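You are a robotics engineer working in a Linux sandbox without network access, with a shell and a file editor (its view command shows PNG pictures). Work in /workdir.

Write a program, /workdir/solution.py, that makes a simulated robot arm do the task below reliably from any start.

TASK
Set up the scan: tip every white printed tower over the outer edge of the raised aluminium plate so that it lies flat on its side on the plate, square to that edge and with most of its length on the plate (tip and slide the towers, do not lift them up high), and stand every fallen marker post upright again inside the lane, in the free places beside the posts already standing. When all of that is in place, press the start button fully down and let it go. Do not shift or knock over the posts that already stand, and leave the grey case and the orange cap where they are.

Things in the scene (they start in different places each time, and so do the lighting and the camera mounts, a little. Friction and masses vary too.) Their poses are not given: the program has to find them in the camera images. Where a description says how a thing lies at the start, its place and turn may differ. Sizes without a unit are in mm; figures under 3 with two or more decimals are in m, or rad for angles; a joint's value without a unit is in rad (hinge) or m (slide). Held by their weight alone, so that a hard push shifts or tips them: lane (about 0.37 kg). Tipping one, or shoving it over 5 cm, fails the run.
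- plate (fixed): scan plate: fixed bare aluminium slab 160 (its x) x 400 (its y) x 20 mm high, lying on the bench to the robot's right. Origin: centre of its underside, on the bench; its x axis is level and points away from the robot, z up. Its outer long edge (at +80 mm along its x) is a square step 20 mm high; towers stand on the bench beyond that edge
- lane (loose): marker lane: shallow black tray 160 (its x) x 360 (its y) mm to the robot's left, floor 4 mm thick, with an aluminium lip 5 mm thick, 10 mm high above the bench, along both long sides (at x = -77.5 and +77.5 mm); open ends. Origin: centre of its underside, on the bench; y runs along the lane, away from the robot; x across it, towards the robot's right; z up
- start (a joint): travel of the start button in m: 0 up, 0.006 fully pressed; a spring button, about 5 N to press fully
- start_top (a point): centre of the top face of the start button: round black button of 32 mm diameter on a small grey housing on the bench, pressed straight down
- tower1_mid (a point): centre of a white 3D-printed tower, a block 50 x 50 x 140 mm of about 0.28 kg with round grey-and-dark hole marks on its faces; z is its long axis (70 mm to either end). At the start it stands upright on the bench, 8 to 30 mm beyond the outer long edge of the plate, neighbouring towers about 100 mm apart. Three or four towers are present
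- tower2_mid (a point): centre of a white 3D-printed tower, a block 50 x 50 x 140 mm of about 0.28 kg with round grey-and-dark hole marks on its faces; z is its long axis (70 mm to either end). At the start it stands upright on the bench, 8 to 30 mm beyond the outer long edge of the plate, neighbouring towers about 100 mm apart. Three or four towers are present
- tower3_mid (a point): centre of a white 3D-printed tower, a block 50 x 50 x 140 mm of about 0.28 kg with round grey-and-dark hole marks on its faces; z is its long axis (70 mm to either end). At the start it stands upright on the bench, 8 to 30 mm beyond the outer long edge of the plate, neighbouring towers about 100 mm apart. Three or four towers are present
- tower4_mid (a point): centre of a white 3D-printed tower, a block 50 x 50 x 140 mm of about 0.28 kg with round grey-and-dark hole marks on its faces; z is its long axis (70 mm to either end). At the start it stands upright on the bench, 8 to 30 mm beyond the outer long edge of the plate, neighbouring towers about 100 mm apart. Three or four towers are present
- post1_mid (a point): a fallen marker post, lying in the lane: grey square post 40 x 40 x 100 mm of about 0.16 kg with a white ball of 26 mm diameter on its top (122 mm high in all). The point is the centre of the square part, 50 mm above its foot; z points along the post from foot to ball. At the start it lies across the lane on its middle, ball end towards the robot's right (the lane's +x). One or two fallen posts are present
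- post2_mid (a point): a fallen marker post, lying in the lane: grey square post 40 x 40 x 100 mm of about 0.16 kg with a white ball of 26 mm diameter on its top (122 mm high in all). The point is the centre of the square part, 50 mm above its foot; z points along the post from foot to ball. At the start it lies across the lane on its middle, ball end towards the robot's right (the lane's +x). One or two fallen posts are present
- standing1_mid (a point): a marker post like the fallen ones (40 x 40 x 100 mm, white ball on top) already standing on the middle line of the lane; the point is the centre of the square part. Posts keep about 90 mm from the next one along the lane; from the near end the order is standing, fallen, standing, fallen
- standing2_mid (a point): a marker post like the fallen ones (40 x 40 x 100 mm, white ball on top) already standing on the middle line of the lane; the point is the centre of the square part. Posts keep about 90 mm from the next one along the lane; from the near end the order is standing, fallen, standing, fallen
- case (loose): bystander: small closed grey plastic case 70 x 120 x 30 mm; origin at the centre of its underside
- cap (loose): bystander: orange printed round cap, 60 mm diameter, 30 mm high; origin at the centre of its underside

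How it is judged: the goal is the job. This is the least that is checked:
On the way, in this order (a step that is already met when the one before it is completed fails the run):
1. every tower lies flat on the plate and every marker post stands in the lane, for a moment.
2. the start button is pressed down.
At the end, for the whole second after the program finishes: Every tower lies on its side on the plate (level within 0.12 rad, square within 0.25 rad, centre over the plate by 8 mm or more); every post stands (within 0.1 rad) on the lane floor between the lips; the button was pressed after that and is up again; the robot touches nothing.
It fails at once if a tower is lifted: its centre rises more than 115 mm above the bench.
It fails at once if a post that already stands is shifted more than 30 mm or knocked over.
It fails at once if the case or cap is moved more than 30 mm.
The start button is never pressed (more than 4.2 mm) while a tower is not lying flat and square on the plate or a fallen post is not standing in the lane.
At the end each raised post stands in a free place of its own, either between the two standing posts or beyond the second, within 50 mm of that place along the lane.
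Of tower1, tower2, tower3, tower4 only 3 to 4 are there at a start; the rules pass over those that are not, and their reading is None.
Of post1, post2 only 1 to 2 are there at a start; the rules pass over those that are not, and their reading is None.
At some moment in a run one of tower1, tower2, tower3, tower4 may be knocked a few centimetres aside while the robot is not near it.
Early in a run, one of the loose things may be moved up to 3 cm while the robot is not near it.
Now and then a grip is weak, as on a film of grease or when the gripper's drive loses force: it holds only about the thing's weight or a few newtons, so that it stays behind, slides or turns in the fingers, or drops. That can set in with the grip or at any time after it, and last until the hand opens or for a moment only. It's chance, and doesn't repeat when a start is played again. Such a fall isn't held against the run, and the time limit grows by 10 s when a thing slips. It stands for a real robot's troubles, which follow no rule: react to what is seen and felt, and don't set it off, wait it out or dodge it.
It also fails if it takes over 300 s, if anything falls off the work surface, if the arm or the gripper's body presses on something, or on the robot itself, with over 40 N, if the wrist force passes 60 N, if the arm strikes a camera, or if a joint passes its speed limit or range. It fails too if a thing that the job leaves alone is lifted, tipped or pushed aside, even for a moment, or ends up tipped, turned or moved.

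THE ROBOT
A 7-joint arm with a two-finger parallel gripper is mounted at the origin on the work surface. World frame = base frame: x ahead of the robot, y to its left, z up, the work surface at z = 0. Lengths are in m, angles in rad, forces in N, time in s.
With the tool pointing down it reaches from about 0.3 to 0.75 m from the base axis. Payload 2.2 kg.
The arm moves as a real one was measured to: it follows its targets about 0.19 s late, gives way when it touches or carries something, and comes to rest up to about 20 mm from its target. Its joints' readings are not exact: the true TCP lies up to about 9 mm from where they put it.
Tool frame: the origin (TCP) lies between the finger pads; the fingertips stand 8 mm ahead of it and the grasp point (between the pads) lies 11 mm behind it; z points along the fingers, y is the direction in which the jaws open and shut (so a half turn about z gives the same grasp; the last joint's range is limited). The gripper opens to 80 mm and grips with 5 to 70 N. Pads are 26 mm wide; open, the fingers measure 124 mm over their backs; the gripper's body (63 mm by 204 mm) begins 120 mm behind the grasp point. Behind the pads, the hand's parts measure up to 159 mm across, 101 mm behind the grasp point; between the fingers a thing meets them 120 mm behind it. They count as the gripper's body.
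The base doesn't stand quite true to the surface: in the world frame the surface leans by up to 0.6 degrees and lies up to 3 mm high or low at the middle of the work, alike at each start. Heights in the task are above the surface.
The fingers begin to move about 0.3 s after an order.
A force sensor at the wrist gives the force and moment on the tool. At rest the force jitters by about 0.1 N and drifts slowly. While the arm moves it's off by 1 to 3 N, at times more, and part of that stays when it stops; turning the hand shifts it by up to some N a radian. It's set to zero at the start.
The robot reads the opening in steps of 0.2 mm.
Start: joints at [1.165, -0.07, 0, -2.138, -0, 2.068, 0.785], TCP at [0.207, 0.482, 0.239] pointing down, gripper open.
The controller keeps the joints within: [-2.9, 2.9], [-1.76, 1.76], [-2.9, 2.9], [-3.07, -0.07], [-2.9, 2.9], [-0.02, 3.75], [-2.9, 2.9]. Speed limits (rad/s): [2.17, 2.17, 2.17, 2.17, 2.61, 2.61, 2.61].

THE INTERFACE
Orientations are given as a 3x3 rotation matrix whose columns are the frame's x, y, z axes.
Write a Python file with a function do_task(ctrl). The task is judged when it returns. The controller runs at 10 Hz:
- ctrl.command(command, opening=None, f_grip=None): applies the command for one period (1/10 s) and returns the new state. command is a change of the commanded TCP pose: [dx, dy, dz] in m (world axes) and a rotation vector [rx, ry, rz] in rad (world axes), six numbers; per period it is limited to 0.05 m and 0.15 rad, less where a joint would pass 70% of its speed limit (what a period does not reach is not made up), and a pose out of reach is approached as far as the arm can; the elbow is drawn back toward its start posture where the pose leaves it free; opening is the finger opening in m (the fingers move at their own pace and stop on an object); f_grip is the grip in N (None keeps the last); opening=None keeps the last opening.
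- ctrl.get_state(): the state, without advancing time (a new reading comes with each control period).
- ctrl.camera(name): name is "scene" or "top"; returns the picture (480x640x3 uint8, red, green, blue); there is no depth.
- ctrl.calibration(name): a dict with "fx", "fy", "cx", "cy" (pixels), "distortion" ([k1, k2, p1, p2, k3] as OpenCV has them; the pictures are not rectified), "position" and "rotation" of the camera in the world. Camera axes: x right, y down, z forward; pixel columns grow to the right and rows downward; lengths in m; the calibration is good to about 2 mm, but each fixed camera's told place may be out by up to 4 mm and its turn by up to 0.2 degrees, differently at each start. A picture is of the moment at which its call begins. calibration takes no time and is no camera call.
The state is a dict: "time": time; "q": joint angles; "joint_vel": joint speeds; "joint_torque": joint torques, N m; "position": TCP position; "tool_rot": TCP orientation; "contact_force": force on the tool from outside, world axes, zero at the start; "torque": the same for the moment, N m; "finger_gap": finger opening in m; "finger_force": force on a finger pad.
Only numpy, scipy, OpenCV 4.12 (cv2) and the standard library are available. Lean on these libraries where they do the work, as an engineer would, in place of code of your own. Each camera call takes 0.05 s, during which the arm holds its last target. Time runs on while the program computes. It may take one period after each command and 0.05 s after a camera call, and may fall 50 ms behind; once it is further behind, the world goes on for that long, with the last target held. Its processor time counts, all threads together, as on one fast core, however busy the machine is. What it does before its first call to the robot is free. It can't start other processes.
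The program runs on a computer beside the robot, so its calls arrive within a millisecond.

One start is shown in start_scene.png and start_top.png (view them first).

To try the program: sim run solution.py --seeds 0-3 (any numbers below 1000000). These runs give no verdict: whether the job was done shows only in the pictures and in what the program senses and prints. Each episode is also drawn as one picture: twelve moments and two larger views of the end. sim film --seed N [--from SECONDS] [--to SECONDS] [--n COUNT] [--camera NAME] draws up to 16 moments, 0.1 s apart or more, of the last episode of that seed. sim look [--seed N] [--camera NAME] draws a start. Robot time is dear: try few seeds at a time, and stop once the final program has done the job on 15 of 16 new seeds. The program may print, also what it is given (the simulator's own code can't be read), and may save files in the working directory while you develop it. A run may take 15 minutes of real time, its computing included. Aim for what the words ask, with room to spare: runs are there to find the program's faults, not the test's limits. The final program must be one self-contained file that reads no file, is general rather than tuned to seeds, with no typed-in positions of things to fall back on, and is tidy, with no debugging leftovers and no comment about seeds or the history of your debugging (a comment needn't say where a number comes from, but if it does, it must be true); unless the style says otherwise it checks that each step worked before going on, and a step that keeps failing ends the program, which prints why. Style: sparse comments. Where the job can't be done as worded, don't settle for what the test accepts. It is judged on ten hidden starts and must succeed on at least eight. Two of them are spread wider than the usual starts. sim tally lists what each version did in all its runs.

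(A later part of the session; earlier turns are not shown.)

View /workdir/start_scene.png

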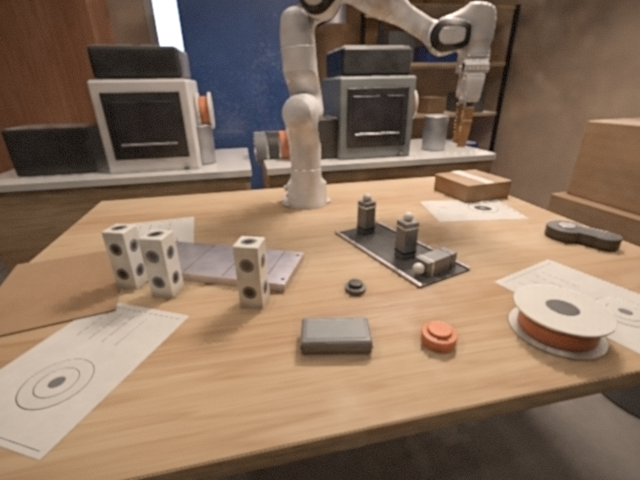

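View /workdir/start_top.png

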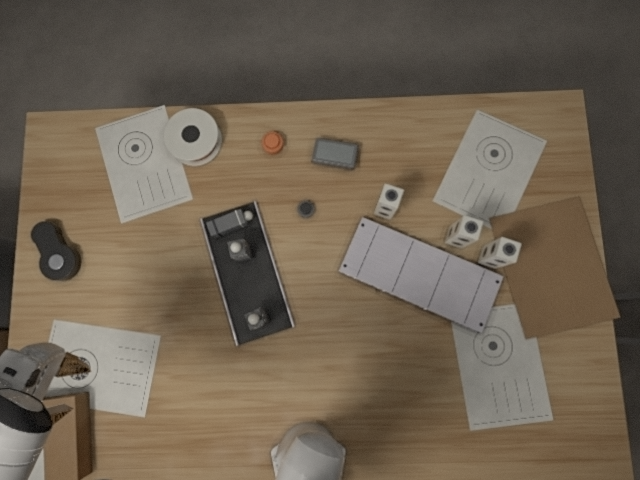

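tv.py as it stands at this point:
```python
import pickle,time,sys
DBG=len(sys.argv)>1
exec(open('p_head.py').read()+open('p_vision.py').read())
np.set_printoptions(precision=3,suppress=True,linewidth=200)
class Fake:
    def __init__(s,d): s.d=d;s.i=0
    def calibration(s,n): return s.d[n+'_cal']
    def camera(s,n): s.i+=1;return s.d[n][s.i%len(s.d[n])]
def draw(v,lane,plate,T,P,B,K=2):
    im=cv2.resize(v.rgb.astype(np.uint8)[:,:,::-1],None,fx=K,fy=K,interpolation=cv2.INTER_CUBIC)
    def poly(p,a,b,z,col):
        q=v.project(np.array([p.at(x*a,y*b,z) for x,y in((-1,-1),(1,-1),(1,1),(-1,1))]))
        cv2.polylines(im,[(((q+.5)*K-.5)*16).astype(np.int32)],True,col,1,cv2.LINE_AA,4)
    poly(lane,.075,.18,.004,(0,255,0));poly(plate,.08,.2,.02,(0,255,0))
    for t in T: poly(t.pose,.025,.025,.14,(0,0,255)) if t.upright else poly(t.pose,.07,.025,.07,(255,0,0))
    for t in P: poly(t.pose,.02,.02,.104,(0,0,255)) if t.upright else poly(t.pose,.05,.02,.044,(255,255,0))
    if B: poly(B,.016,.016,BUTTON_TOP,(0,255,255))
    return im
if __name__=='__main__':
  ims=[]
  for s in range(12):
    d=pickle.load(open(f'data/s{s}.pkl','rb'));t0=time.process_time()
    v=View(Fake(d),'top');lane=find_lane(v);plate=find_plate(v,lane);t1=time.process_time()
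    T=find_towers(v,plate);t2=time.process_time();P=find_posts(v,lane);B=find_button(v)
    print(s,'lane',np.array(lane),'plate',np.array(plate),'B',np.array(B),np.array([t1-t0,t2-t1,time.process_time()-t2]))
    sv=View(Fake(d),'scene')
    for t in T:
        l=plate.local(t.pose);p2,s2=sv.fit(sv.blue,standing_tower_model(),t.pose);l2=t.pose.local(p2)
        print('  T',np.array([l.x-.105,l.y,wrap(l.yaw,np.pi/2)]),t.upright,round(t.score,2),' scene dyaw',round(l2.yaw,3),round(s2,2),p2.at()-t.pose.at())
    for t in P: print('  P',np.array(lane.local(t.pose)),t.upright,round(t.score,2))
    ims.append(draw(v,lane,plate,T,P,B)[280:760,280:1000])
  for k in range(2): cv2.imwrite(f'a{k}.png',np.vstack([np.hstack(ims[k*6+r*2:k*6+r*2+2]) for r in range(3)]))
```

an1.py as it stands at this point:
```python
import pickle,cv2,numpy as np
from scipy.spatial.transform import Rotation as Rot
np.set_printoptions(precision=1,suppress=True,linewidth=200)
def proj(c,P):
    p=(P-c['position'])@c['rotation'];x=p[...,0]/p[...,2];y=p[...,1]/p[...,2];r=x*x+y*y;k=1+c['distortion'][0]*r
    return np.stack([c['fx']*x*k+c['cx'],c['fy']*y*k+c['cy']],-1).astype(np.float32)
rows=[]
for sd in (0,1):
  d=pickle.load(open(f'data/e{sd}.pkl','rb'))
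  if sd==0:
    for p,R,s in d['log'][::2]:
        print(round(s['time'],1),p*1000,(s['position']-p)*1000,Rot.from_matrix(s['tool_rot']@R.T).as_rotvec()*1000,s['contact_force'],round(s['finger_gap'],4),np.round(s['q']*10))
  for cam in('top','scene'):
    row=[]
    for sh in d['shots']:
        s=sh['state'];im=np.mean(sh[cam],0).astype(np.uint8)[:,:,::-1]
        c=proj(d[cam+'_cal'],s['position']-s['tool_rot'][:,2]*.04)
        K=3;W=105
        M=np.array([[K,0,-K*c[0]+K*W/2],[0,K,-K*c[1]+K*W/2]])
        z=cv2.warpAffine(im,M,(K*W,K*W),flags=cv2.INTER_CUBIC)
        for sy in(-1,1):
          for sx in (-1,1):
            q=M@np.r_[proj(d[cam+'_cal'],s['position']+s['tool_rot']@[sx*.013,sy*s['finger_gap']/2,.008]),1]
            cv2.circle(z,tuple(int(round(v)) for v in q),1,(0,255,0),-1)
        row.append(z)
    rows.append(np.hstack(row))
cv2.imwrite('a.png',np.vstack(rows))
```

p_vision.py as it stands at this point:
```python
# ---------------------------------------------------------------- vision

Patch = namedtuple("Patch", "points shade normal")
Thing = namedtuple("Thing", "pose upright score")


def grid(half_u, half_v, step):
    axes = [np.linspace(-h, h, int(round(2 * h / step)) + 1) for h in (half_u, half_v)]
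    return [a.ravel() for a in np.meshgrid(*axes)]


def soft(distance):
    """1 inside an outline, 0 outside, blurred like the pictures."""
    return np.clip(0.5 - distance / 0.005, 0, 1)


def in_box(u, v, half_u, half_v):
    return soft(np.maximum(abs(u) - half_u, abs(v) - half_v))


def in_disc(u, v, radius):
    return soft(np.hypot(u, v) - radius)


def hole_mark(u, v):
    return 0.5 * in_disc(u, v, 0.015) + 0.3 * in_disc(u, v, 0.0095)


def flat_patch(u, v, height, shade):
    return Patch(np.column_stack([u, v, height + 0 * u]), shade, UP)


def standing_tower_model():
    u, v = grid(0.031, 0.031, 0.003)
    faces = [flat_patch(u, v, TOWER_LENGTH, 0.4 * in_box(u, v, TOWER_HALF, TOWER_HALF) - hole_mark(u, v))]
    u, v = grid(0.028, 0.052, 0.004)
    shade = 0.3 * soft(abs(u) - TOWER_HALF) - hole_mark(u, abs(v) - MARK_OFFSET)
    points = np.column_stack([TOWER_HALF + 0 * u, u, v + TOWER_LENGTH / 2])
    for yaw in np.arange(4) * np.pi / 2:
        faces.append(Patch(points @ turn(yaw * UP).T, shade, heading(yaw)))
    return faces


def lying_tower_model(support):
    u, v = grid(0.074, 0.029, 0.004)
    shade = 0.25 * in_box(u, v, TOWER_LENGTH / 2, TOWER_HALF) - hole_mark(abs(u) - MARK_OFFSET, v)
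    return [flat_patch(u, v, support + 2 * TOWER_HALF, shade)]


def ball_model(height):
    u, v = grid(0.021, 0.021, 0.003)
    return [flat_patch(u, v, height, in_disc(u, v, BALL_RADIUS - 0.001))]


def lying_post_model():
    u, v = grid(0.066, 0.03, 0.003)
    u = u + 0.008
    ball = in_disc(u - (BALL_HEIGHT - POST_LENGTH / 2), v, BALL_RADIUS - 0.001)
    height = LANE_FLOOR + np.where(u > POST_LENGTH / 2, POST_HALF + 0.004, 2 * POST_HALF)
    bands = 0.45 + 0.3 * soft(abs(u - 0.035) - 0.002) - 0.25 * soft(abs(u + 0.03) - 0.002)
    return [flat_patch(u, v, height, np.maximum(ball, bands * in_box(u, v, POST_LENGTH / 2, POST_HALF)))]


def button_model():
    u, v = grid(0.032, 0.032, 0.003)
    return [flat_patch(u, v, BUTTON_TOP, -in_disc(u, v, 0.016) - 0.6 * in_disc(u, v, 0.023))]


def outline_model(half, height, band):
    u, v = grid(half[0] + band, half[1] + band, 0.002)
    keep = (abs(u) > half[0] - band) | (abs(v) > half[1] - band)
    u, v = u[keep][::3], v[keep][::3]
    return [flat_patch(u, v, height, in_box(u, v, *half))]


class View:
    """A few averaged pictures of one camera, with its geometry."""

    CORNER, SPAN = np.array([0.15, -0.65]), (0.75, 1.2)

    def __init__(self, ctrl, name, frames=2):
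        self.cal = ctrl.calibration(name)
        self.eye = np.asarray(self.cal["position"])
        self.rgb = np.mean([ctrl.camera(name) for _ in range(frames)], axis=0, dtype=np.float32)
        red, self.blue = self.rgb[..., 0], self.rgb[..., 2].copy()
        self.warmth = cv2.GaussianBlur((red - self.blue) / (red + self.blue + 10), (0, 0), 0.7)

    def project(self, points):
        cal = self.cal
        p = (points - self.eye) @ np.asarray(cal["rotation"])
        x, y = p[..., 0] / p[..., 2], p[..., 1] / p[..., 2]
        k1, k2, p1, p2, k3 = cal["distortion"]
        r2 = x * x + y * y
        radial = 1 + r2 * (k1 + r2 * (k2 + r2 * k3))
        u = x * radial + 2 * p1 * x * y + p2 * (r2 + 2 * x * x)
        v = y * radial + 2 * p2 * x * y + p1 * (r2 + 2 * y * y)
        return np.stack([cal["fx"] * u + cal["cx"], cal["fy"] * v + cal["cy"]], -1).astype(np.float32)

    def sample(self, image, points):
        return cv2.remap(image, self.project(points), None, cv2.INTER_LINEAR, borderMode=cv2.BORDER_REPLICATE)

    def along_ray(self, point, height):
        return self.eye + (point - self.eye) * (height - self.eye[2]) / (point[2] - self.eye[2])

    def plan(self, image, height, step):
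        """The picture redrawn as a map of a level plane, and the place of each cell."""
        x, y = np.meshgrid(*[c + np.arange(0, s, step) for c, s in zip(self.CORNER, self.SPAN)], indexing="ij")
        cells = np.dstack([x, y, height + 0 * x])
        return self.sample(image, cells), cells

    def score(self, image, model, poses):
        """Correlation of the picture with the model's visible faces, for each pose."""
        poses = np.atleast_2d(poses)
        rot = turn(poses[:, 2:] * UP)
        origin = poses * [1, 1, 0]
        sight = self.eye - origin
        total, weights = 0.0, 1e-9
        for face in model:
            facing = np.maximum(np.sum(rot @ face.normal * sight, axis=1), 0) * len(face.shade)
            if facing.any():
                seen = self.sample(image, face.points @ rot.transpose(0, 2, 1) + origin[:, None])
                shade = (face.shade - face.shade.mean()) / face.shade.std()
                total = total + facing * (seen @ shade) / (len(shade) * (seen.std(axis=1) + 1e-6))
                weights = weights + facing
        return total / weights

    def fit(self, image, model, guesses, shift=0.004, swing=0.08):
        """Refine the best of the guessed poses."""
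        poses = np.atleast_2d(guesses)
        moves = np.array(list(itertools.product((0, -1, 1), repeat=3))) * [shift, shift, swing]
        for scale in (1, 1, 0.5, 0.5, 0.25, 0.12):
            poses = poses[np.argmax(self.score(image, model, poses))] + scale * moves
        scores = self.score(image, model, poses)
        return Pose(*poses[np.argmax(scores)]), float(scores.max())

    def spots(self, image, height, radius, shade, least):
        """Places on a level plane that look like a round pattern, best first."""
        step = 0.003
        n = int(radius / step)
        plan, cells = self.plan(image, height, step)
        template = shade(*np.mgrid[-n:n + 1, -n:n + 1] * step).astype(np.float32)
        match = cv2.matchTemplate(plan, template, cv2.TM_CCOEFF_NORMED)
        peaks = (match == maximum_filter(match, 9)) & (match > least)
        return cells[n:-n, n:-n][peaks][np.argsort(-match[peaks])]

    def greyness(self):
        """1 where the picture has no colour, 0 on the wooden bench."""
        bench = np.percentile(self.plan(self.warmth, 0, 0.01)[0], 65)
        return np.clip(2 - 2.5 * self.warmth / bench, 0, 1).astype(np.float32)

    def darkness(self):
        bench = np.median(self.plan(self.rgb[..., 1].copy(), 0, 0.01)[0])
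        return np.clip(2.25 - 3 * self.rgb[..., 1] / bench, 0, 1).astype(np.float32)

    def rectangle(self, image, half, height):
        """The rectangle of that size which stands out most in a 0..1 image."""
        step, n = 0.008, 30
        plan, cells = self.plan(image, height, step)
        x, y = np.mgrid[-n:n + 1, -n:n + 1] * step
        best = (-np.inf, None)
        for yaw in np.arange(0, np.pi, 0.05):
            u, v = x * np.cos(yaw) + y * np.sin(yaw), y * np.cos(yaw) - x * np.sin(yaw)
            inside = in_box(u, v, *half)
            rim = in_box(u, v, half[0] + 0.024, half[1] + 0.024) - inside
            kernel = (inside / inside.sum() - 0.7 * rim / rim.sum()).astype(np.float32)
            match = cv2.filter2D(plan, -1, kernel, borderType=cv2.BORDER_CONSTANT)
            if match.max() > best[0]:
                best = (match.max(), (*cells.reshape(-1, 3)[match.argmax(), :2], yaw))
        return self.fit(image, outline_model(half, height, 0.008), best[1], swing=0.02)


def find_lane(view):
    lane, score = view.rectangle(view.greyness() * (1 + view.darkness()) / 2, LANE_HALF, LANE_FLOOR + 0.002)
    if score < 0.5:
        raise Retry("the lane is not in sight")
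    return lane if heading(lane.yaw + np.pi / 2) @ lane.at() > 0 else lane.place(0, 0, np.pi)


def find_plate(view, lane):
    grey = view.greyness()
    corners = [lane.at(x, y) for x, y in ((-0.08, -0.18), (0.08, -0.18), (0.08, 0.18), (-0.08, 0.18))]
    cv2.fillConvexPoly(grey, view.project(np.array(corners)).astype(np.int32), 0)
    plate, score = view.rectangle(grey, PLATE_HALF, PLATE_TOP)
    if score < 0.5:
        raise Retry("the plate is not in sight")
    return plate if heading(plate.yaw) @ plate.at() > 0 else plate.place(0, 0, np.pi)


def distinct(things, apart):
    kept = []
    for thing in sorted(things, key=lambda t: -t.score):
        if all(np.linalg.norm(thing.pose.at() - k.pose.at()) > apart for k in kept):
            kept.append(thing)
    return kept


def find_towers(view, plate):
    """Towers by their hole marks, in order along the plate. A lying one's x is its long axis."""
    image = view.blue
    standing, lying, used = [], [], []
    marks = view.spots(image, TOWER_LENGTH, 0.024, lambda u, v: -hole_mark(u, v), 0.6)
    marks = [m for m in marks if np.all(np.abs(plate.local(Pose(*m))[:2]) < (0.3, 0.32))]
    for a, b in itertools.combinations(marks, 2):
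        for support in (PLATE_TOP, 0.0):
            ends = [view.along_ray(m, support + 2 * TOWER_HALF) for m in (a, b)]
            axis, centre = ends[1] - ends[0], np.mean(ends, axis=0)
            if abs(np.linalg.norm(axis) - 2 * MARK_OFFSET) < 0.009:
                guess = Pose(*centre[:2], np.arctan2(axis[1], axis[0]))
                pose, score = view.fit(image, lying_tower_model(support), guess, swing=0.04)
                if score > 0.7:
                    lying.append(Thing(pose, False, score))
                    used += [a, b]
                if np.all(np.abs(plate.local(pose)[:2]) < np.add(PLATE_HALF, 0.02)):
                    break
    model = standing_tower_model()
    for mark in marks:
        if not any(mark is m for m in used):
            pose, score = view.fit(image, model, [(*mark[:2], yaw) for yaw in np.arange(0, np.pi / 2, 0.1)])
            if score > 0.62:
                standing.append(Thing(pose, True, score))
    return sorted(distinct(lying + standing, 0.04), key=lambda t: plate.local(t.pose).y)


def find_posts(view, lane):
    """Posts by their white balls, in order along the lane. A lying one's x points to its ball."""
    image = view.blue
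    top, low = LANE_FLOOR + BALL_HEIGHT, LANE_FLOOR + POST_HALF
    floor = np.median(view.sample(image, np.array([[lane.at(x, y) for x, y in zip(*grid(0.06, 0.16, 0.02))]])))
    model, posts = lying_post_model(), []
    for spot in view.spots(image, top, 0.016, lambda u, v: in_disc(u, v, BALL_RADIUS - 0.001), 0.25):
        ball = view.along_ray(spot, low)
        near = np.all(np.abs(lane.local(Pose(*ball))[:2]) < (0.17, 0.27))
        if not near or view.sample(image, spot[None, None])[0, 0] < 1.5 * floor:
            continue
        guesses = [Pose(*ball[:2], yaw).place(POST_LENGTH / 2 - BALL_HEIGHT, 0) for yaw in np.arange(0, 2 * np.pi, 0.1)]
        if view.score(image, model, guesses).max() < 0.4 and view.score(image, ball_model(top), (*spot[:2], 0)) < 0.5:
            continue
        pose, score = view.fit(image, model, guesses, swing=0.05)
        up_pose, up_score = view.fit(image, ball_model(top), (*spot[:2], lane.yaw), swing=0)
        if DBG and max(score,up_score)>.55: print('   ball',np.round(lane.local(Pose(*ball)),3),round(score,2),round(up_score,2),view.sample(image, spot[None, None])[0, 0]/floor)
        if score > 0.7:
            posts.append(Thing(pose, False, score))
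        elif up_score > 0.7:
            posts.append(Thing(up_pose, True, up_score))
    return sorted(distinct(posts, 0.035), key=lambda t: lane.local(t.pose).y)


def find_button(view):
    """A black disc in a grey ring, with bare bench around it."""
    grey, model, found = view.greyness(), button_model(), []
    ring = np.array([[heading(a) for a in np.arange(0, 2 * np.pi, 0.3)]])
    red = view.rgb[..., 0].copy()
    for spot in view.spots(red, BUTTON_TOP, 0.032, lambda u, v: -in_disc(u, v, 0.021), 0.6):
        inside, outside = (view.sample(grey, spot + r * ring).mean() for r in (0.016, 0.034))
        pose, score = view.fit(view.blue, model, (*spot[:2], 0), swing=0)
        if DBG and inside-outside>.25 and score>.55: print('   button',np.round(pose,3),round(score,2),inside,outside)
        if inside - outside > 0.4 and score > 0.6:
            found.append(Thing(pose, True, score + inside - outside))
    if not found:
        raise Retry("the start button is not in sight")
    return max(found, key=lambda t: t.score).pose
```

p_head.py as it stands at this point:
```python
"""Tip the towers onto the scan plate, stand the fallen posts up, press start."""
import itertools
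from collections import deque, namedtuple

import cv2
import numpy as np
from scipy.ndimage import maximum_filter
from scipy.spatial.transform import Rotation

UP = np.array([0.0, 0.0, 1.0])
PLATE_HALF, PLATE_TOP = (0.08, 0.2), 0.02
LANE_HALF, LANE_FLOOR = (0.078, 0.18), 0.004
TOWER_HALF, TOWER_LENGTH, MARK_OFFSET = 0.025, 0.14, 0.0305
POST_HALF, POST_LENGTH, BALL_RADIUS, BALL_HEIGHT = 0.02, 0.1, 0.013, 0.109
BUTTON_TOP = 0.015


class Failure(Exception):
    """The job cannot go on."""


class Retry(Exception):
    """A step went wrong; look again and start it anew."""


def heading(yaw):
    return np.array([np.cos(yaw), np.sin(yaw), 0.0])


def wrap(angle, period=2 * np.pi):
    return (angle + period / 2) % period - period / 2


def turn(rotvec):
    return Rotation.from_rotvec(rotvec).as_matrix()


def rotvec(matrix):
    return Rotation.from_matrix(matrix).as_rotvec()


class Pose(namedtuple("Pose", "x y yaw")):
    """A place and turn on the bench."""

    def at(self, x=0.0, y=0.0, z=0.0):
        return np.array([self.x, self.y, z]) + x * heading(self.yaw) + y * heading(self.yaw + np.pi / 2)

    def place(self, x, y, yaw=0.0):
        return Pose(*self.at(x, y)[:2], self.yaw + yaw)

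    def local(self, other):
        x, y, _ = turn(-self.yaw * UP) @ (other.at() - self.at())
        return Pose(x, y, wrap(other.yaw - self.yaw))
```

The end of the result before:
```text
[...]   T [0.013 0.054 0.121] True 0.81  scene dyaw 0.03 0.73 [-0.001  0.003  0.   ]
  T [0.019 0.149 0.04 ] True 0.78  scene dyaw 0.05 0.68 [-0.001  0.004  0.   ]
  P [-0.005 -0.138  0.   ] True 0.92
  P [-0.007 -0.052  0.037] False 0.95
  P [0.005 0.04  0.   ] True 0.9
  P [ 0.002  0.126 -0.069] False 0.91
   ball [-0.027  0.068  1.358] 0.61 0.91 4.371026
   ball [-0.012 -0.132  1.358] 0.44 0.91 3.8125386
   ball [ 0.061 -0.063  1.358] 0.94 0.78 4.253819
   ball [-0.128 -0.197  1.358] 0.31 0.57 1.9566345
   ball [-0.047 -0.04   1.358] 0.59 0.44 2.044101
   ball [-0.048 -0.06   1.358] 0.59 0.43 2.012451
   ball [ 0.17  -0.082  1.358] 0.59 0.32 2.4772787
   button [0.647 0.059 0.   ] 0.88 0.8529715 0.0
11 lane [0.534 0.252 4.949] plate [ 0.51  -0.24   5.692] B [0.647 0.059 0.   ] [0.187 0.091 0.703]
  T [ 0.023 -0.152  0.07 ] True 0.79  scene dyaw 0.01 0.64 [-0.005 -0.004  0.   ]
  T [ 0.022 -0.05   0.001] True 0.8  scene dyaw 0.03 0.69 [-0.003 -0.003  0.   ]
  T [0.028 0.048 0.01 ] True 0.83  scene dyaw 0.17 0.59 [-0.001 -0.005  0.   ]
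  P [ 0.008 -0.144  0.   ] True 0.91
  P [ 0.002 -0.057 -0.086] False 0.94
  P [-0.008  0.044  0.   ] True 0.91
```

```bash
cd /workdir; cat > fing.py <<'E'
exec(open('tv.py').read().split("if __name__")[0])
o=[]
for sd in (0,1):
  d=pickle.load(open(f'data/e{sd}.pkl','rb'))
  row=[]
  for cam,k in (('top',3),('scene',5),('scene',2)):
    sh=d['shots'][k];s=sh['state'];v=View(Fake({**d,**sh}),cam)
    U,V=np.meshgrid(np.arange(-120,120)*.0005,np.arange(-280,60)*.0005)
    P=s['position']+U[...,None]*s['tool_rot'][:,1]+V[...,None]*s['tool_rot'][:,2]
    z=v.sample(v.rgb,P)[:,:,::-1].astype(np.uint8).copy();z[::20,::20]=(0,255,0);z[280,:]=(0,0,255)
    w=cv2.cvtColor(np.clip(v.sample(v.warmth,P)*400,0,255).astype(np.uint8),cv2.COLOR_GRAY2BGR);w[::20,::20]=(0,255,0)
    row+=[z,w]
  o.append(np.hstack(row[:4]))
cv2.imwrite('a.png',cv2.resize(np.vstack(o),None,fx=1.8,fy=1.8))
E
python3 fing.py
```

View /workdir/a.png

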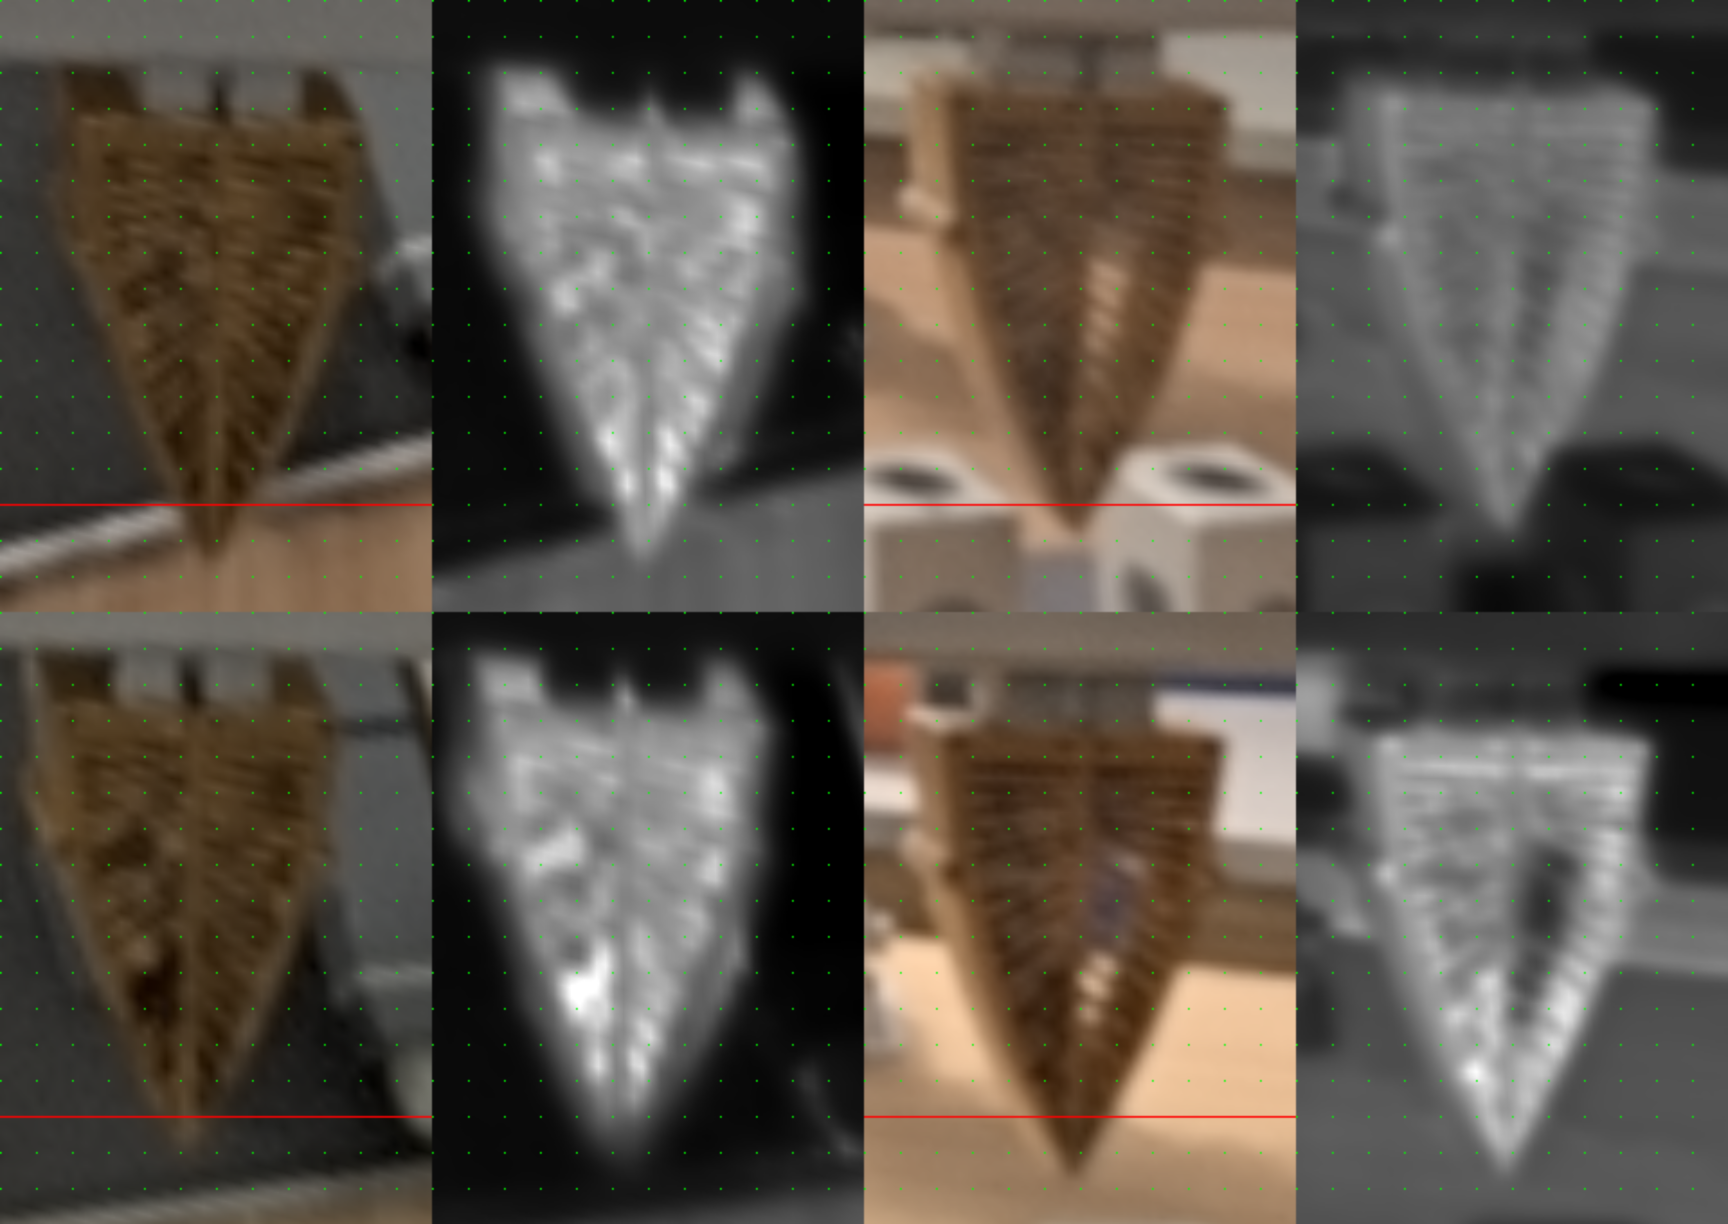

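```bash
cd /workdir; python3 - <<'E'
s=open('p_vision.py').read()
s=s.replace("""    model, posts = lying_post_model(), []
""","""    grey, model, posts = view.greyness(), lying_post_model(), []
""")
s=s.replace("""        if not near or view.sample(image, spot[None, None])[0, 0] < 1.5 * floor:
""","""        brightness, greyness = (view.sample(i, spot[None, None])[0, 0] for i in (image, grey))
        if not near or brightness < 1.5 * floor or greyness < 0.6:
""").replace("if score > 0.7:\n            posts","if score > 0.71:\n            posts")
s+='''def find_hand_error(view, state):
    """How far the joints' readings put the shut fingers from where they are seen, at equal height."""
    depth, width = np.array(FINGER_PROFILE).T
    outline = [(x * (0.008 + 0.04 * d), y * w, FINGERTIP - d) for d, w in zip(depth, width) for x in (-1, 1) for y in (-1, 1)]
    told = state["position"] + np.array(outline) @ state["tool_rot"].T
    height = told[:, 2].mean()
    told = np.array([view.along_ray(p, height)[:2] for p in told])
    step, search = 0.001, 25
    corner = told.min(axis=0) - 0.01
    size = ((told.max(axis=0) + 0.01 - corner) / step).astype(int)
    template = np.zeros(size, np.uint8)
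    cv2.fillConvexPoly(template, cv2.convexHull(np.int32((told - corner)[:, ::-1] / step * 16)), 255, cv2.LINE_AA, 4)
    x, y = np.mgrid[-search:size[0] + search, -search:size[1] + search] * step
    orange = np.clip(view.rgb[..., 0] - 1.15 * view.blue, 0, 30)
    seen = view.sample(orange, np.dstack([x + corner[0], y + corner[1], height + 0 * x]))
    match = cv2.matchTemplate(seen, template.astype(np.float32), cv2.TM_CCOEFF_NORMED)
    shift = np.array(np.unravel_index(match.argmax(), match.shape)) - search
    if DBG: print('   hand', shift, match.max())
    if match.max() < 0.6 or np.abs(shift).max() == search:
        raise Retry("the fingers are not where they should be in the picture")
    return -shift * step


def has_moved(before, after, pose, half, height):
    """Whether a box on the bench has shifted between two views of one camera."""
    corners = before.project(np.array([pose.at(x, y, z) for x in (-half[0], half[0])
                                       for y in (-half[1], half[1]) for z in (0, height)]))
    (u0, v0), (u1, v1), pad = corners.min(axis=0).astype(int), corners.max(axis=0).astype(int), 16
    if min(u0, v0) < pad:
        return False
    window = after.blue[v0 - pad:v1 + pad, u0 - pad:u1 + pad]
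    old, new = (cv2.Laplacian(cv2.GaussianBlur(i, (0, 0), 1.5), -1) for i in (before.blue[v0:v1, u0:u1], window))
    match = cv2.matchTemplate(new, old, cv2.TM_CCOEFF_NORMED)
    if DBG: print('   moved', np.array(np.unravel_index(match.argmax(), match.shape)) - pad, match.max())
    return match[pad - 1:pad + 2, pad - 1:pad + 2].max() < max(match.max() - 0.03, 0.4)


'''
open('p_vision.py','w').write(s)
s=open('p_head.py').read()
s=s.replace("BUTTON_TOP = 0.015\n","""BUTTON_TOP = 0.015
TOWER_SLOTS = np.array([-0.15, -0.05, 0.05, 0.15])
POST_PITCH = 0.09

FINGERTIP, GRASP_POINT = 0.008, -0.011  # along the tool's z
FINGER_PROFILE = ((0, 0.002), (0.04, 0.02), (0.08, 0.033), (0.12, 0.039))  # behind the tip, thickness
TRAVEL_HEIGHT = 0.21
LIGHT_GRIP, FIRM_GRIP = 5.0, 35.0
""").replace("from scipy.spatial","from scipy.optimize import linear_sum_assignment\nfrom scipy.spatial")
open('p_head.py','w').write(s)
E
cat > p_motion.py <<'E'
# ---------------------------------------------------------------- motion
# An aim is (x, y, z of the grasp point, heading of the jaws' travel, tilt about that direction).

def tool_rotation(aim):
    jaws = heading(aim[3])
    return turn(jaws * aim[4]) @ np.column_stack([np.cross(UP, jaws), jaws, -UP])


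def aim_at(point, jaws, tilt=0.0):
    """Of the two equal grasps, the one that keeps the last joint near the middle of its range."""
    middle = np.arctan2(point[1], point[0]) - np.pi / 4
    flipped = abs(wrap(jaws - middle)) > np.pi / 2
    return np.r_[point, middle + wrap(jaws - middle, np.pi), -tilt if flipped else tilt]


def raised(aim, by):
    return aim + [0, 0, by, 0, 0]


def clearance(aim, opening, boxes):
    """Least distance from the hand to boxes given as (pose, half x, half y, height)."""
    depth = np.arange(0, 0.125, 0.005)
    thickness = np.interp(depth, *zip(*FINGER_PROFILE)) + 0.002
    hand = [(x, side * (opening / 2 + share * t), FINGERTIP - GRASP_POINT - d) for d, t in zip(depth, thickness)
            for x in (-0.013, 0, 0.013) for side in (-1, 1) for share in (0, 0.5, 1)]
    hand += [(x, y, -0.12) for x, y in zip(*grid(0.032, 0.102, 0.016))]
    points = aim[:3] + np.array(hand) @ tool_rotation(aim).T
    least = 1.0
    for pose, half_x, half_y, height in boxes:
        beyond = np.abs((points - pose.at()) @ turn(pose.yaw * UP)) - [half_x, half_y, height]
        least = min(least, np.min(np.linalg.norm(np.maximum(beyond, 0), axis=1) + np.minimum(beyond.max(axis=1), 0)))
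    return least


class Arm:
    """Follows aims, integrating away the sag and friction of the joints."""

    def __init__(self, ctrl):
        self.ctrl = ctrl
        self.error = np.zeros(3)  # told position minus true position
        rot = ctrl.get_state()["tool_rot"]
        self.home = np.r_[self.position(), np.arctan2(rot[1, 1], rot[0, 1]), 0]
        self.aim = self.home
        self.sent = deque([self.target(self.aim)] * 3, maxlen=3)

    def position(self):
        state = self.ctrl.get_state()
        return state["position"] + GRASP_POINT * state["tool_rot"][:, 2] - self.error

    def force(self):
        return np.array(self.ctrl.get_state()["contact_force"])

    def gap(self):
        return self.ctrl.get_state()["finger_gap"]

    def target(self, aim):
        rot = tool_rotation(aim)
        return aim[:3] - GRASP_POINT * rot[:, 2] + self.error, rot

    def step(self, aim, gain=0.25, **fingers):
        state = self.ctrl.get_state()
        (pos, rot), (last_pos, last_rot), (due_pos, due_rot) = self.target(aim), self.sent[-1], self.sent[0]
        shift = pos - last_pos + gain * (due_pos - state["position"])
        spin = rotvec(rot @ last_rot.T) + gain * rotvec(due_rot @ state["tool_rot"].T)
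        self.ctrl.command(np.r_[shift, spin], **fingers)
        self.sent.append((pos, rot))
        self.aim = aim

    def hold(self, periods, gain=0.25):
        for _ in range(periods):
            self.step(self.aim, gain)

    def stop(self):
        self.step(np.r_[self.position(), self.aim[3:]], gain=0)
        self.hold(2, gain=0)

    def settle(self, within=0.0015):
        self.hold(3)
        for _ in range(15):
            if np.linalg.norm(self.position() - self.aim[:3]) < within:
                return
            self.hold(1)
        if np.linalg.norm(self.position() - self.aim[:3]) > 0.008:
            raise Retry("the arm does not get to its target")

    def follow(self, path, seconds, limit=25.0, holding=0.0):
        """Run through path(0..1), watching the force and that the fingers stay `holding` apart."""
        rest = self.force()
        for t in np.linspace(0, 1, max(int(seconds * 10), 3) + 1)[1:]:
            self.step(path(t * t * (3 - 2 * t)))
            blocked = np.linalg.norm(self.force() - rest) > limit
            if blocked or self.gap() < holding:
                self.stop()
                raise Retry("the hand ran into something" if blocked else "the grip was lost")

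    def move(self, aim, speed=0.15, **watch):
        start = self.aim
        seconds = max(np.linalg.norm(aim[:3] - start[:3]) / speed, np.abs(aim[3:] - start[3:]).max() / 0.7)
        self.follow(lambda s: start + s * (aim - start), seconds + 0.2, **watch)

    def travel(self, aim):
        """Rise clear of everything, then swing about the base to above the aim."""
        if self.aim[2] < TRAVEL_HEIGHT - 0.045:
            self.move(raised(self.aim, TRAVEL_HEIGHT - 0.02 - self.aim[2]), speed=0.2)
        start, end = (np.r_[np.hypot(*a[:2]), np.arctan2(a[1], a[0]), a[2:]] for a in (self.aim, aim))

        def path(s):
            radius, bearing, z, jaws, tilt = start + s * (end - start)
            return np.r_[radius * heading(bearing)[:2], z + 0.02 * np.sin(np.pi * s), jaws, tilt]
        self.follow(path, 0.4 + np.max(np.abs(end - start) / [0.25, 0.8, 0.25, 1.0, 0.65]))

    def feel_down(self, distance, force=3.5, speed=0.015):
        """Go down slowly until the tool is pushed back; whether it was."""
        rest, bottom = self.force()[2], self.aim[2] - distance
        while self.aim[2] > bottom:
            self.step(raised(self.aim, -speed / 10), gain=0.15)
            if self.force()[2] - rest > force:
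                self.stop()
                return True
        return False

    def set_fingers(self, opening, force=None):
        self.step(self.aim, gain=0, opening=opening, f_grip=force)

    def wait_for_fingers(self, gain=0.0):
        self.hold(4, gain)
        for _ in range(12):
            gap = self.gap()
            self.hold(1, gain)
            if abs(self.gap() - gap) < 0.0005:
                return

    def grip(self, width, force):
        self.set_fingers(0.0, force)
        self.wait_for_fingers(gain=0.1)
        if abs(self.gap() - width) > 0.008:
            raise Retry(f"the fingers closed to {self.gap() * 1000:.0f} mm instead of {width * 1000:.0f} mm")

    def release(self, opening):
        self.set_fingers(opening)
        self.wait_for_fingers()


E
cat > p_task.py <<'E'
# ---------------------------------------------------------------- the job

Grasp = namedtuple("Grasp", "aim width opening room")


def tower_box(tower):
    if tower.upright:
        return tower.pose, TOWER_HALF, TOWER_HALF, TOWER_LENGTH
    return tower.pose, TOWER_LENGTH / 2, TOWER_HALF, PLATE_TOP + 2 * TOWER_HALF


def post_box(post):
    if post.upright:
        return post.pose, POST_HALF + 0.003, POST_HALF + 0.003, LANE_FLOOR + BALL_HEIGHT + 0.003
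    return post.pose.place(0.011, 0), 0.061, POST_HALF, LANE_FLOOR + 2 * POST_HALF


def plan_grasp(aim, width, boxes):
    """Share the room beside a thing between the fingers' inner and outer sides."""
    room = clearance(aim, width, boxes)
    return Grasp(aim, width, width + np.clip(room, 0.008, 0.026), room)


class Job:
    ENOUGH_ROOM = 0.01
    TOWER_GRIP = (0.007, 0.124)  # outward of the axis, above the foot
    TOWER_REST = 0.015  # plate x of a laid tower's centre

    def __init__(self, ctrl):
        self.ctrl, self.arm = ctrl, Arm(ctrl)
        self.plate = None
        self.hand_errors = {}
        self.tower_count = self.post_count = 0
        self.pressed = False

    def look(self):
        if np.linalg.norm(self.arm.aim - self.arm.home) > 0.001:
            self.arm.travel(self.arm.home)
            self.arm.hold(2)
        self.top, self.side = View(self.ctrl, "top"), View(self.ctrl, "scene", 1)
        self.lane = find_lane(self.top)
        if self.plate is None:
            self.plate = find_plate(self.top, self.lane)
        self.towers = find_towers(self.top, self.plate)
        self.posts = find_posts(self.top, self.lane)
        if DBG: dbg_look(self)
        self.tower_count = max(self.tower_count, len(self.towers), 3)
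        self.post_count = max(self.post_count, len(self.posts), 3)
        if len(self.towers) < min(self.tower_count, 4) or len(self.posts) < min(self.post_count, 4):
            raise Retry(f"only {len(self.towers)} towers and {len(self.posts)} posts are in sight")

    def boxes(self, but):
        return ([tower_box(t) for t in self.towers if t is not but] + [post_box(p) for p in self.posts if p is not but])

    def measure_hand(self, name):
        """Show the shut fingers to the top camera against the plate or the lane; feel the plate's height."""
        arm = self.arm
        arm.set_fingers(0.0, FIRM_GRIP)
        if name == "plate":
            spot = self.plate.at(-0.05, 0, PLATE_TOP + FINGERTIP - GRASP_POINT)
            touch = aim_at(spot, self.plate.yaw + np.pi / 2)
            arm.travel(raised(touch, TRAVEL_HEIGHT - spot[2]))
            arm.move(raised(touch, 0.018))
            arm.settle(0.003)
            if not arm.feel_down(0.035):
                raise Retry("the plate is not felt where it is seen")
            arm.error[2] += arm.position()[2] - spot[2]
            arm.aim = np.r_[arm.position(), arm.aim[3:]]
            backdrop, jaws, tilt = self.plate.at(0, 0, PLATE_TOP), self.plate.yaw, 0.8
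        else:
            backdrop, jaws, tilt = self.lane.at(0, 0.03), self.lane.yaw + np.pi / 2, -0.8
        aim = aim_at(self.top.along_ray(backdrop, 0.2), jaws, tilt)
        aim[:3] += 0.04 * tool_rotation(aim)[:, 2]
        arm.travel(aim)
        arm.hold(6)
        state = dict(self.ctrl.get_state())
        state["position"] = state["position"] - arm.error[2] * UP
        self.hand_errors[name] = np.r_[find_hand_error(View(self.ctrl, "top"), state), arm.error[2]]
        if DBG: print('hand error', name, self.hand_errors[name])

    def reach(self, area, thing_box, grasp, above):
        """Bring the open fingers down to `above` over the grasp, if the thing is still there."""
        arm = self.arm
        arm.error = self.hand_errors[area].copy()
        arm.set_fingers(grasp.opening)
        arm.travel(raised(grasp.aim, TRAVEL_HEIGHT - 0.015 - grasp.aim[2]))
        arm.settle()
        pose, half_x, half_y, height = thing_box
        if has_moved(self.side, View(self.ctrl, "scene", 1), pose, (half_x, half_y), height):
            raise Retry("the thing was moved while the arm was on its way")
        if grasp.aim[2] < 0.07:
            arm.move(raised(grasp.aim, 0.055), speed=0.1, limit=8)
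            arm.settle()
        arm.move(raised(grasp.aim, above), speed=0.045, limit=6)
        arm.settle()

    # towers

    def lies_well(self, tower):
        x, y, yaw = self.plate.local(tower.pose)
        return not tower.upright and abs(x) < 0.055 and abs(y) < 0.18 and abs(wrap(yaw, np.pi)) < 0.14

    def tipping_path(self, x, y, angle):
        """The grasp point of a tower at plate (x, y) that rolls over its foot's edge, then over the plate's."""
        out, up = self.TOWER_GRIP
        gap = x - TOWER_HALF - PLATE_HALF[0]
        pivot = np.array([PLATE_HALF[0] + gap, 0.0])
        if angle > np.arctan2(gap, PLATE_TOP):
            pivot, up = np.array([PLATE_HALF[0], PLATE_TOP]), up - np.hypot(gap, PLATE_TOP)
        c, s = np.cos(angle), np.sin(angle)
        along, height = pivot + up * np.array([-s, c]) + (TOWER_HALF + out) * np.array([c, s])
        return aim_at(self.plate.at(along, y, height), self.plate.yaw + np.pi / 2)

    def tipping_grasp(self, tower):
        """The grasp for tipping, or None if the tower has no free way onto the plate."""
        x, y, yaw = self.plate.local(tower.pose)
        yaw = wrap(yaw, np.pi / 2)
        if not (0.003 < x - TOWER_HALF - PLATE_HALF[0] < 0.04 and abs(y) < 0.168 and abs(yaw) < 0.35):
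            return None
        pose, boxes = self.plate.place(x, y, yaw), self.boxes(tower)
        out, up = self.TOWER_GRIP
        grasp = plan_grasp(aim_at(pose.at(out, 0, up), pose.yaw + np.pi / 2), 2 * TOWER_HALF, boxes)
        room = min(clearance(self.tipping_path(x, y, a), grasp.width, boxes) for a in (0, 1.2, np.pi / 2))
        others = [self.plate.local(t.pose).y for t in self.towers if t is not tower and not t.upright]
        free = all(abs(other - y) > 0.075 for other in others)
        return grasp if free and min(room, grasp.room) > self.ENOUGH_ROOM else None

    def tip_tower(self, tower, grasp):
        """Pinch the top so lightly that it is a hinge, and draw it over the edge."""
        arm, holding = self.arm, grasp.width - 0.01
        x, y, _ = self.plate.local(tower.pose)
        self.reach("plate", tower_box(tower), grasp, 0)
        arm.grip(grasp.width, LIGHT_GRIP)
        arm.move(self.tipping_path(x, y, 0), speed=0.03, holding=holding)
        arm.follow(lambda s: self.tipping_path(x, y, s * np.pi / 2), 3.5, holding=holding)
        rest = self.plate.at(self.TOWER_REST + TOWER_LENGTH / 2 - self.TOWER_GRIP[1], y, arm.aim[2])
        arm.move(np.r_[rest, arm.aim[3:]], speed=0.04, holding=holding)
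        arm.hold(2)
        arm.release(grasp.width + 0.016)

    def shifting_grasp(self, tower):
        boxes, grasps = self.boxes(tower), []
        if tower.upright:
            for quarter in (0, np.pi / 2):
                aim = aim_at(tower.pose.at(z=self.TOWER_GRIP[1]), tower.pose.yaw + quarter)
                grasps.append(plan_grasp(aim, 2 * TOWER_HALF, boxes))
        else:
            height = self.support(tower) + 2 * TOWER_HALF - 0.008
            for along in (0, -0.025, 0.025):
                aim = aim_at(tower.pose.at(along, 0, height), tower.pose.yaw + np.pi / 2)
                grasps.append(plan_grasp(aim, 2 * TOWER_HALF, boxes))
        return max(grasps, key=lambda g: min(g.room, 0.02))

    def support(self, tower):
        over = np.all(np.abs(self.plate.local(tower.pose)[:2]) < np.add(PLATE_HALF, 0.02))
        return PLATE_TOP if over and not tower.upright else 0.0

    def shift_tower(self, tower, grasp, slot):
        """Put a displaced tower back in line, standing or lying as it is."""
        if tower.upright:
            goal, period, rise = self.plate.place(PLATE_HALF[0] + 0.02 + TOWER_HALF, slot), np.pi / 2, 0.0
        else:
            goal, period, rise = self.plate.place(self.TOWER_REST, slot), np.pi, PLATE_TOP - self.support(tower)
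        self.reach("plate", tower_box(tower), grasp, 0)
        self.carry(grasp, tower.pose, goal, period, 0.004, rise)

    def carry(self, grasp, start, goal, period, lift, rise=0.0):
        arm, holding = self.arm, grasp.width - 0.01
        arm.grip(grasp.width, FIRM_GRIP)
        arm.move(raised(arm.aim, rise + lift), speed=0.03, holding=holding)
        spin = wrap(goal.yaw - start.yaw, period)
        point = goal.at() + turn(spin * UP) @ (arm.aim[:3] - start.at())
        arm.move(np.r_[point, arm.aim[3] + spin, arm.aim[4]], speed=0.04, limit=15, holding=holding)
        arm.settle(0.003)
        arm.feel_down(lift + 0.012)
        arm.release(grasp.width + 0.014)

    def next_tower_step(self):
        ys = np.array([self.plate.local(t.pose).y for t in self.towers])
        rows, columns = linear_sum_assignment((ys[:, None] - TOWER_SLOTS) ** 2)
        standing = [t for t in reversed(self.towers) if t.upright]
        for tower in standing:
            grasp = self.tipping_grasp(tower)
            if grasp:
                return self.tip_tower, tower, grasp
        options = []
        for row, slot in zip(rows, TOWER_SLOTS[columns]):
            tower, astray = self.towers[row], abs(ys[row] - slot)
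            if not self.lies_well(tower) or astray > 0.012:
                grasp = self.shifting_grasp(tower)
                if grasp.room > 0.004:
                    options.append((astray + 0.005 * (not self.lies_well(tower)), tower, grasp, slot))
        if not options:
            raise Retry("there is no room to take hold of a tower")
        return self.shift_tower, *max(options, key=lambda option: option[0])[1:]

    # posts

    def stands_well(self, post):
        x, y, _ = self.lane.local(post.pose)
        return post.upright and abs(x) < 0.055 and abs(y) < 0.175

    def raise_post(self, post, grasp, place):
        """Turn the post upright about its middle, its foot just clear of the floor."""
        arm, holding = self.arm, grasp.width - 0.01
        self.reach("lane", post_box(post), grasp, 0.008)
        if not arm.feel_down(0.025):
            raise Retry("the lane's floor is not felt")
        if DBG: print('floor touch', arm.aim[2] - grasp.aim[2])
        arm.move(raised(arm.aim, 0.003), speed=0.03)
        arm.grip(grasp.width, FIRM_GRIP)
        start = arm.aim
        lying = post.pose.at(z=start[2] - grasp.aim[2] + LANE_FLOOR + POST_HALF)
        spin, sense = wrap(place.yaw - post.pose.yaw, np.pi), -np.sign(start[4])

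        def path(s):
            angle = s * np.pi / 2
            height = POST_LENGTH / 2 * np.sin(angle) + POST_HALF * (np.cos(angle) - 1) + 0.008
            centre = lying + s * (place.at() - post.pose.at()) + height * UP
            lever = turn(s * spin * UP) @ turn(sense * angle * heading(start[3])) @ (start[:3] - lying)
            return np.r_[centre + lever, start[3] + s * spin, start[4] + sense * angle]
        arm.move(path(0), speed=0.03, holding=holding)
        arm.follow(path, 4.0, limit=18, holding=holding)
        arm.settle(0.002)
        if DBG: View(self.ctrl, "top"); z0 = arm.aim[2]
        arm.feel_down(0.025)
        if DBG: print('set down after', z0 - arm.aim[2])
        arm.release(grasp.opening)

    def next_post_step(self):
        fixed = [self.lane.local(p.pose).y for p in self.posts if p.upright]
        post = next(p for p in self.posts if not self.stands_well(p))
        y = self.lane.local(post.pose).y
        before, beyond = [f for f in fixed if f < y], [f for f in fixed if f > y]
        if not before or post.upright:
            raise Retry("a post is out of its order in the lane")
        y = (before[-1] + beyond[0]) / 2 if beyond else before[-1] + POST_PITCH
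        aim = aim_at(post.pose.at(0.006, 0, LANE_FLOOR + 0.026), post.pose.yaw + np.pi / 2, np.pi / 4)
        return self.raise_post, post, plan_grasp(aim, 2 * POST_HALF, self.boxes(post)), self.lane.place(0, y)

    # button

    def press_button(self):
        arm, button = self.arm, find_button(self.top)
        arm.error = np.mean(list(self.hand_errors.values()), axis=0)
        aim = aim_at(button.at(z=BUTTON_TOP + FINGERTIP - GRASP_POINT), np.arctan2(button.y, button.x) - np.pi / 2)
        arm.set_fingers(0.0, FIRM_GRIP)
        arm.travel(raised(aim, TRAVEL_HEIGHT - 0.02 - aim[2]))
        arm.move(raised(aim, 0.018), limit=10)
        arm.settle()
        if not arm.feel_down(0.04, force=13, speed=0.012):
            raise Retry("the button is not felt")
        if DBG: print('button bottom', arm.aim[2] - aim[2])
        arm.move(raised(aim, 0.02), speed=0.05)
        self.pressed = True

    def next_step(self):
        if not all(map(self.lies_well, self.towers)):
            area, step = "plate", self.next_tower_step
        elif not all(map(self.stands_well, self.posts)):
            area, step = "lane", self.next_post_step
        else:
            return None if self.pressed else (self.press_button,)
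        self.pressed = False
        return step() if area in self.hand_errors else (self.measure_hand, area)

    def run(self):
        setbacks = 0
        while self.ctrl.get_state()["time"] < 275:
            try:
                self.look()
                step = self.next_step()
                if step is None:
                    return
                print(f"{self.ctrl.get_state()['time']:5.1f} s: {step[0].__name__.replace('_', ' ')}")
                if DBG: print('    ', [np.round([a.room, a.opening], 3) for a in step[1:] if isinstance(a, Grasp)])
                step[0](*step[1:])
                setbacks = 0
            except Retry as why:
                print(f"  setback: {why}")
                setbacks += 1
                if self.arm.aim[2] < TRAVEL_HEIGHT - 0.045 and self.arm.gap() > 0.01:
                    self.arm.release(min(self.arm.gap() + 0.012, 0.08))
                if setbacks == 4:
                    raise Failure(why)
        raise Failure("out of time")


def do_task(ctrl):
    try:
        Job(ctrl).run()
        print("done: the towers lie on the plate, the posts stand, start was pressed")
    except Failure as why:
        print(f"gave up: {why}")
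E
cat > p_dev.py <<'E'

import pickle, os, traceback
np.set_printoptions(precision=4, suppress=True, linewidth=200)
def dbg_look(j):
    print('  T', ' '.join('%s(%.0f %.0f %.2f s%.2f)' % ('U' if t.upright else 'L', *(np.array(j.plate.local(t.pose))[:2] * 1000), wrap(j.plate.local(t.pose).yaw, np.pi / 2 if t.upright else np.pi), t.score) for t in j.towers),
          ' P', ' '.join('%s(%.0f %.0f %.2f s%.2f)' % ('U' if t.upright else 'L', *(np.array(j.lane.local(t.pose))[:2] * 1000), j.lane.local(t.pose).yaw, t.score) for t in j.posts))
    REC.marks.append((j.ctrl.get_state()['time'], tuple(j.lane), tuple(j.plate)))
class Rec:
    def __init__(s, c): s.c = c; s.log = []; s.pics = []; s.marks = []; s.job = None
    def command(s, cmd, **k):
        st = s.c.command(cmd, **k); s.log.append((st, np.array(s.job.arm.aim) if s.job else None, s.job.arm.error.copy() if s.job else None)); return st
    def get_state(s): return s.c.get_state()
    def calibration(s, n): return s.c.calibration(n)
    def camera(s, n):
        im = s.c.camera(n); s.pics.append((n, s.c.get_state(), im)); return im
_init = Job.__init__
def _new(self, c): _init(self, c); c.job = self
Job.__init__ = _new
_do = do_task
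def do_task(ctrl):
    global REC
    REC = Rec(ctrl)
    try: _do(REC)
    except Exception: print(traceback.format_exc())
    finally:
        c = ctrl.calibration('top')
        pickle.dump(dict(log=REC.log, pics=REC.pics, marks=REC.marks, top_cal=c, scene_cal=ctrl.calibration('scene')), open('runs/%d.pkl' % (abs(c['position'][0]) * 1e6), 'wb'))
        print('saved', int(abs(c['position'][0]) * 1e6))
E
mkdir -p runs; cat > build.sh <<'E'
(cat p_head.py; echo "DBG=True"; cat p_vision.py p_motion.py p_task.py p_dev.py $1) | sed "s/if DBG and max(score,up_score)>.55/if DBG and False/" > dev.py
cat p_head.py p_vision.py p_motion.py p_task.py | grep -v "if DBG" > solution.py
E
sh build.sh; python3 - <<'E'
exec(open('/workdir/solution.py').read())
print(tool_rotation([0,0,0,0,.8]).round(2), np.linalg.det(tool_rotation([0,0,0,0,.8])))
E
```

```text
[[ 0.    1.    0.  ]
 [ 0.7   0.    0.72]
 [ 0.72  0.   -0.7 ]] 1.0
```

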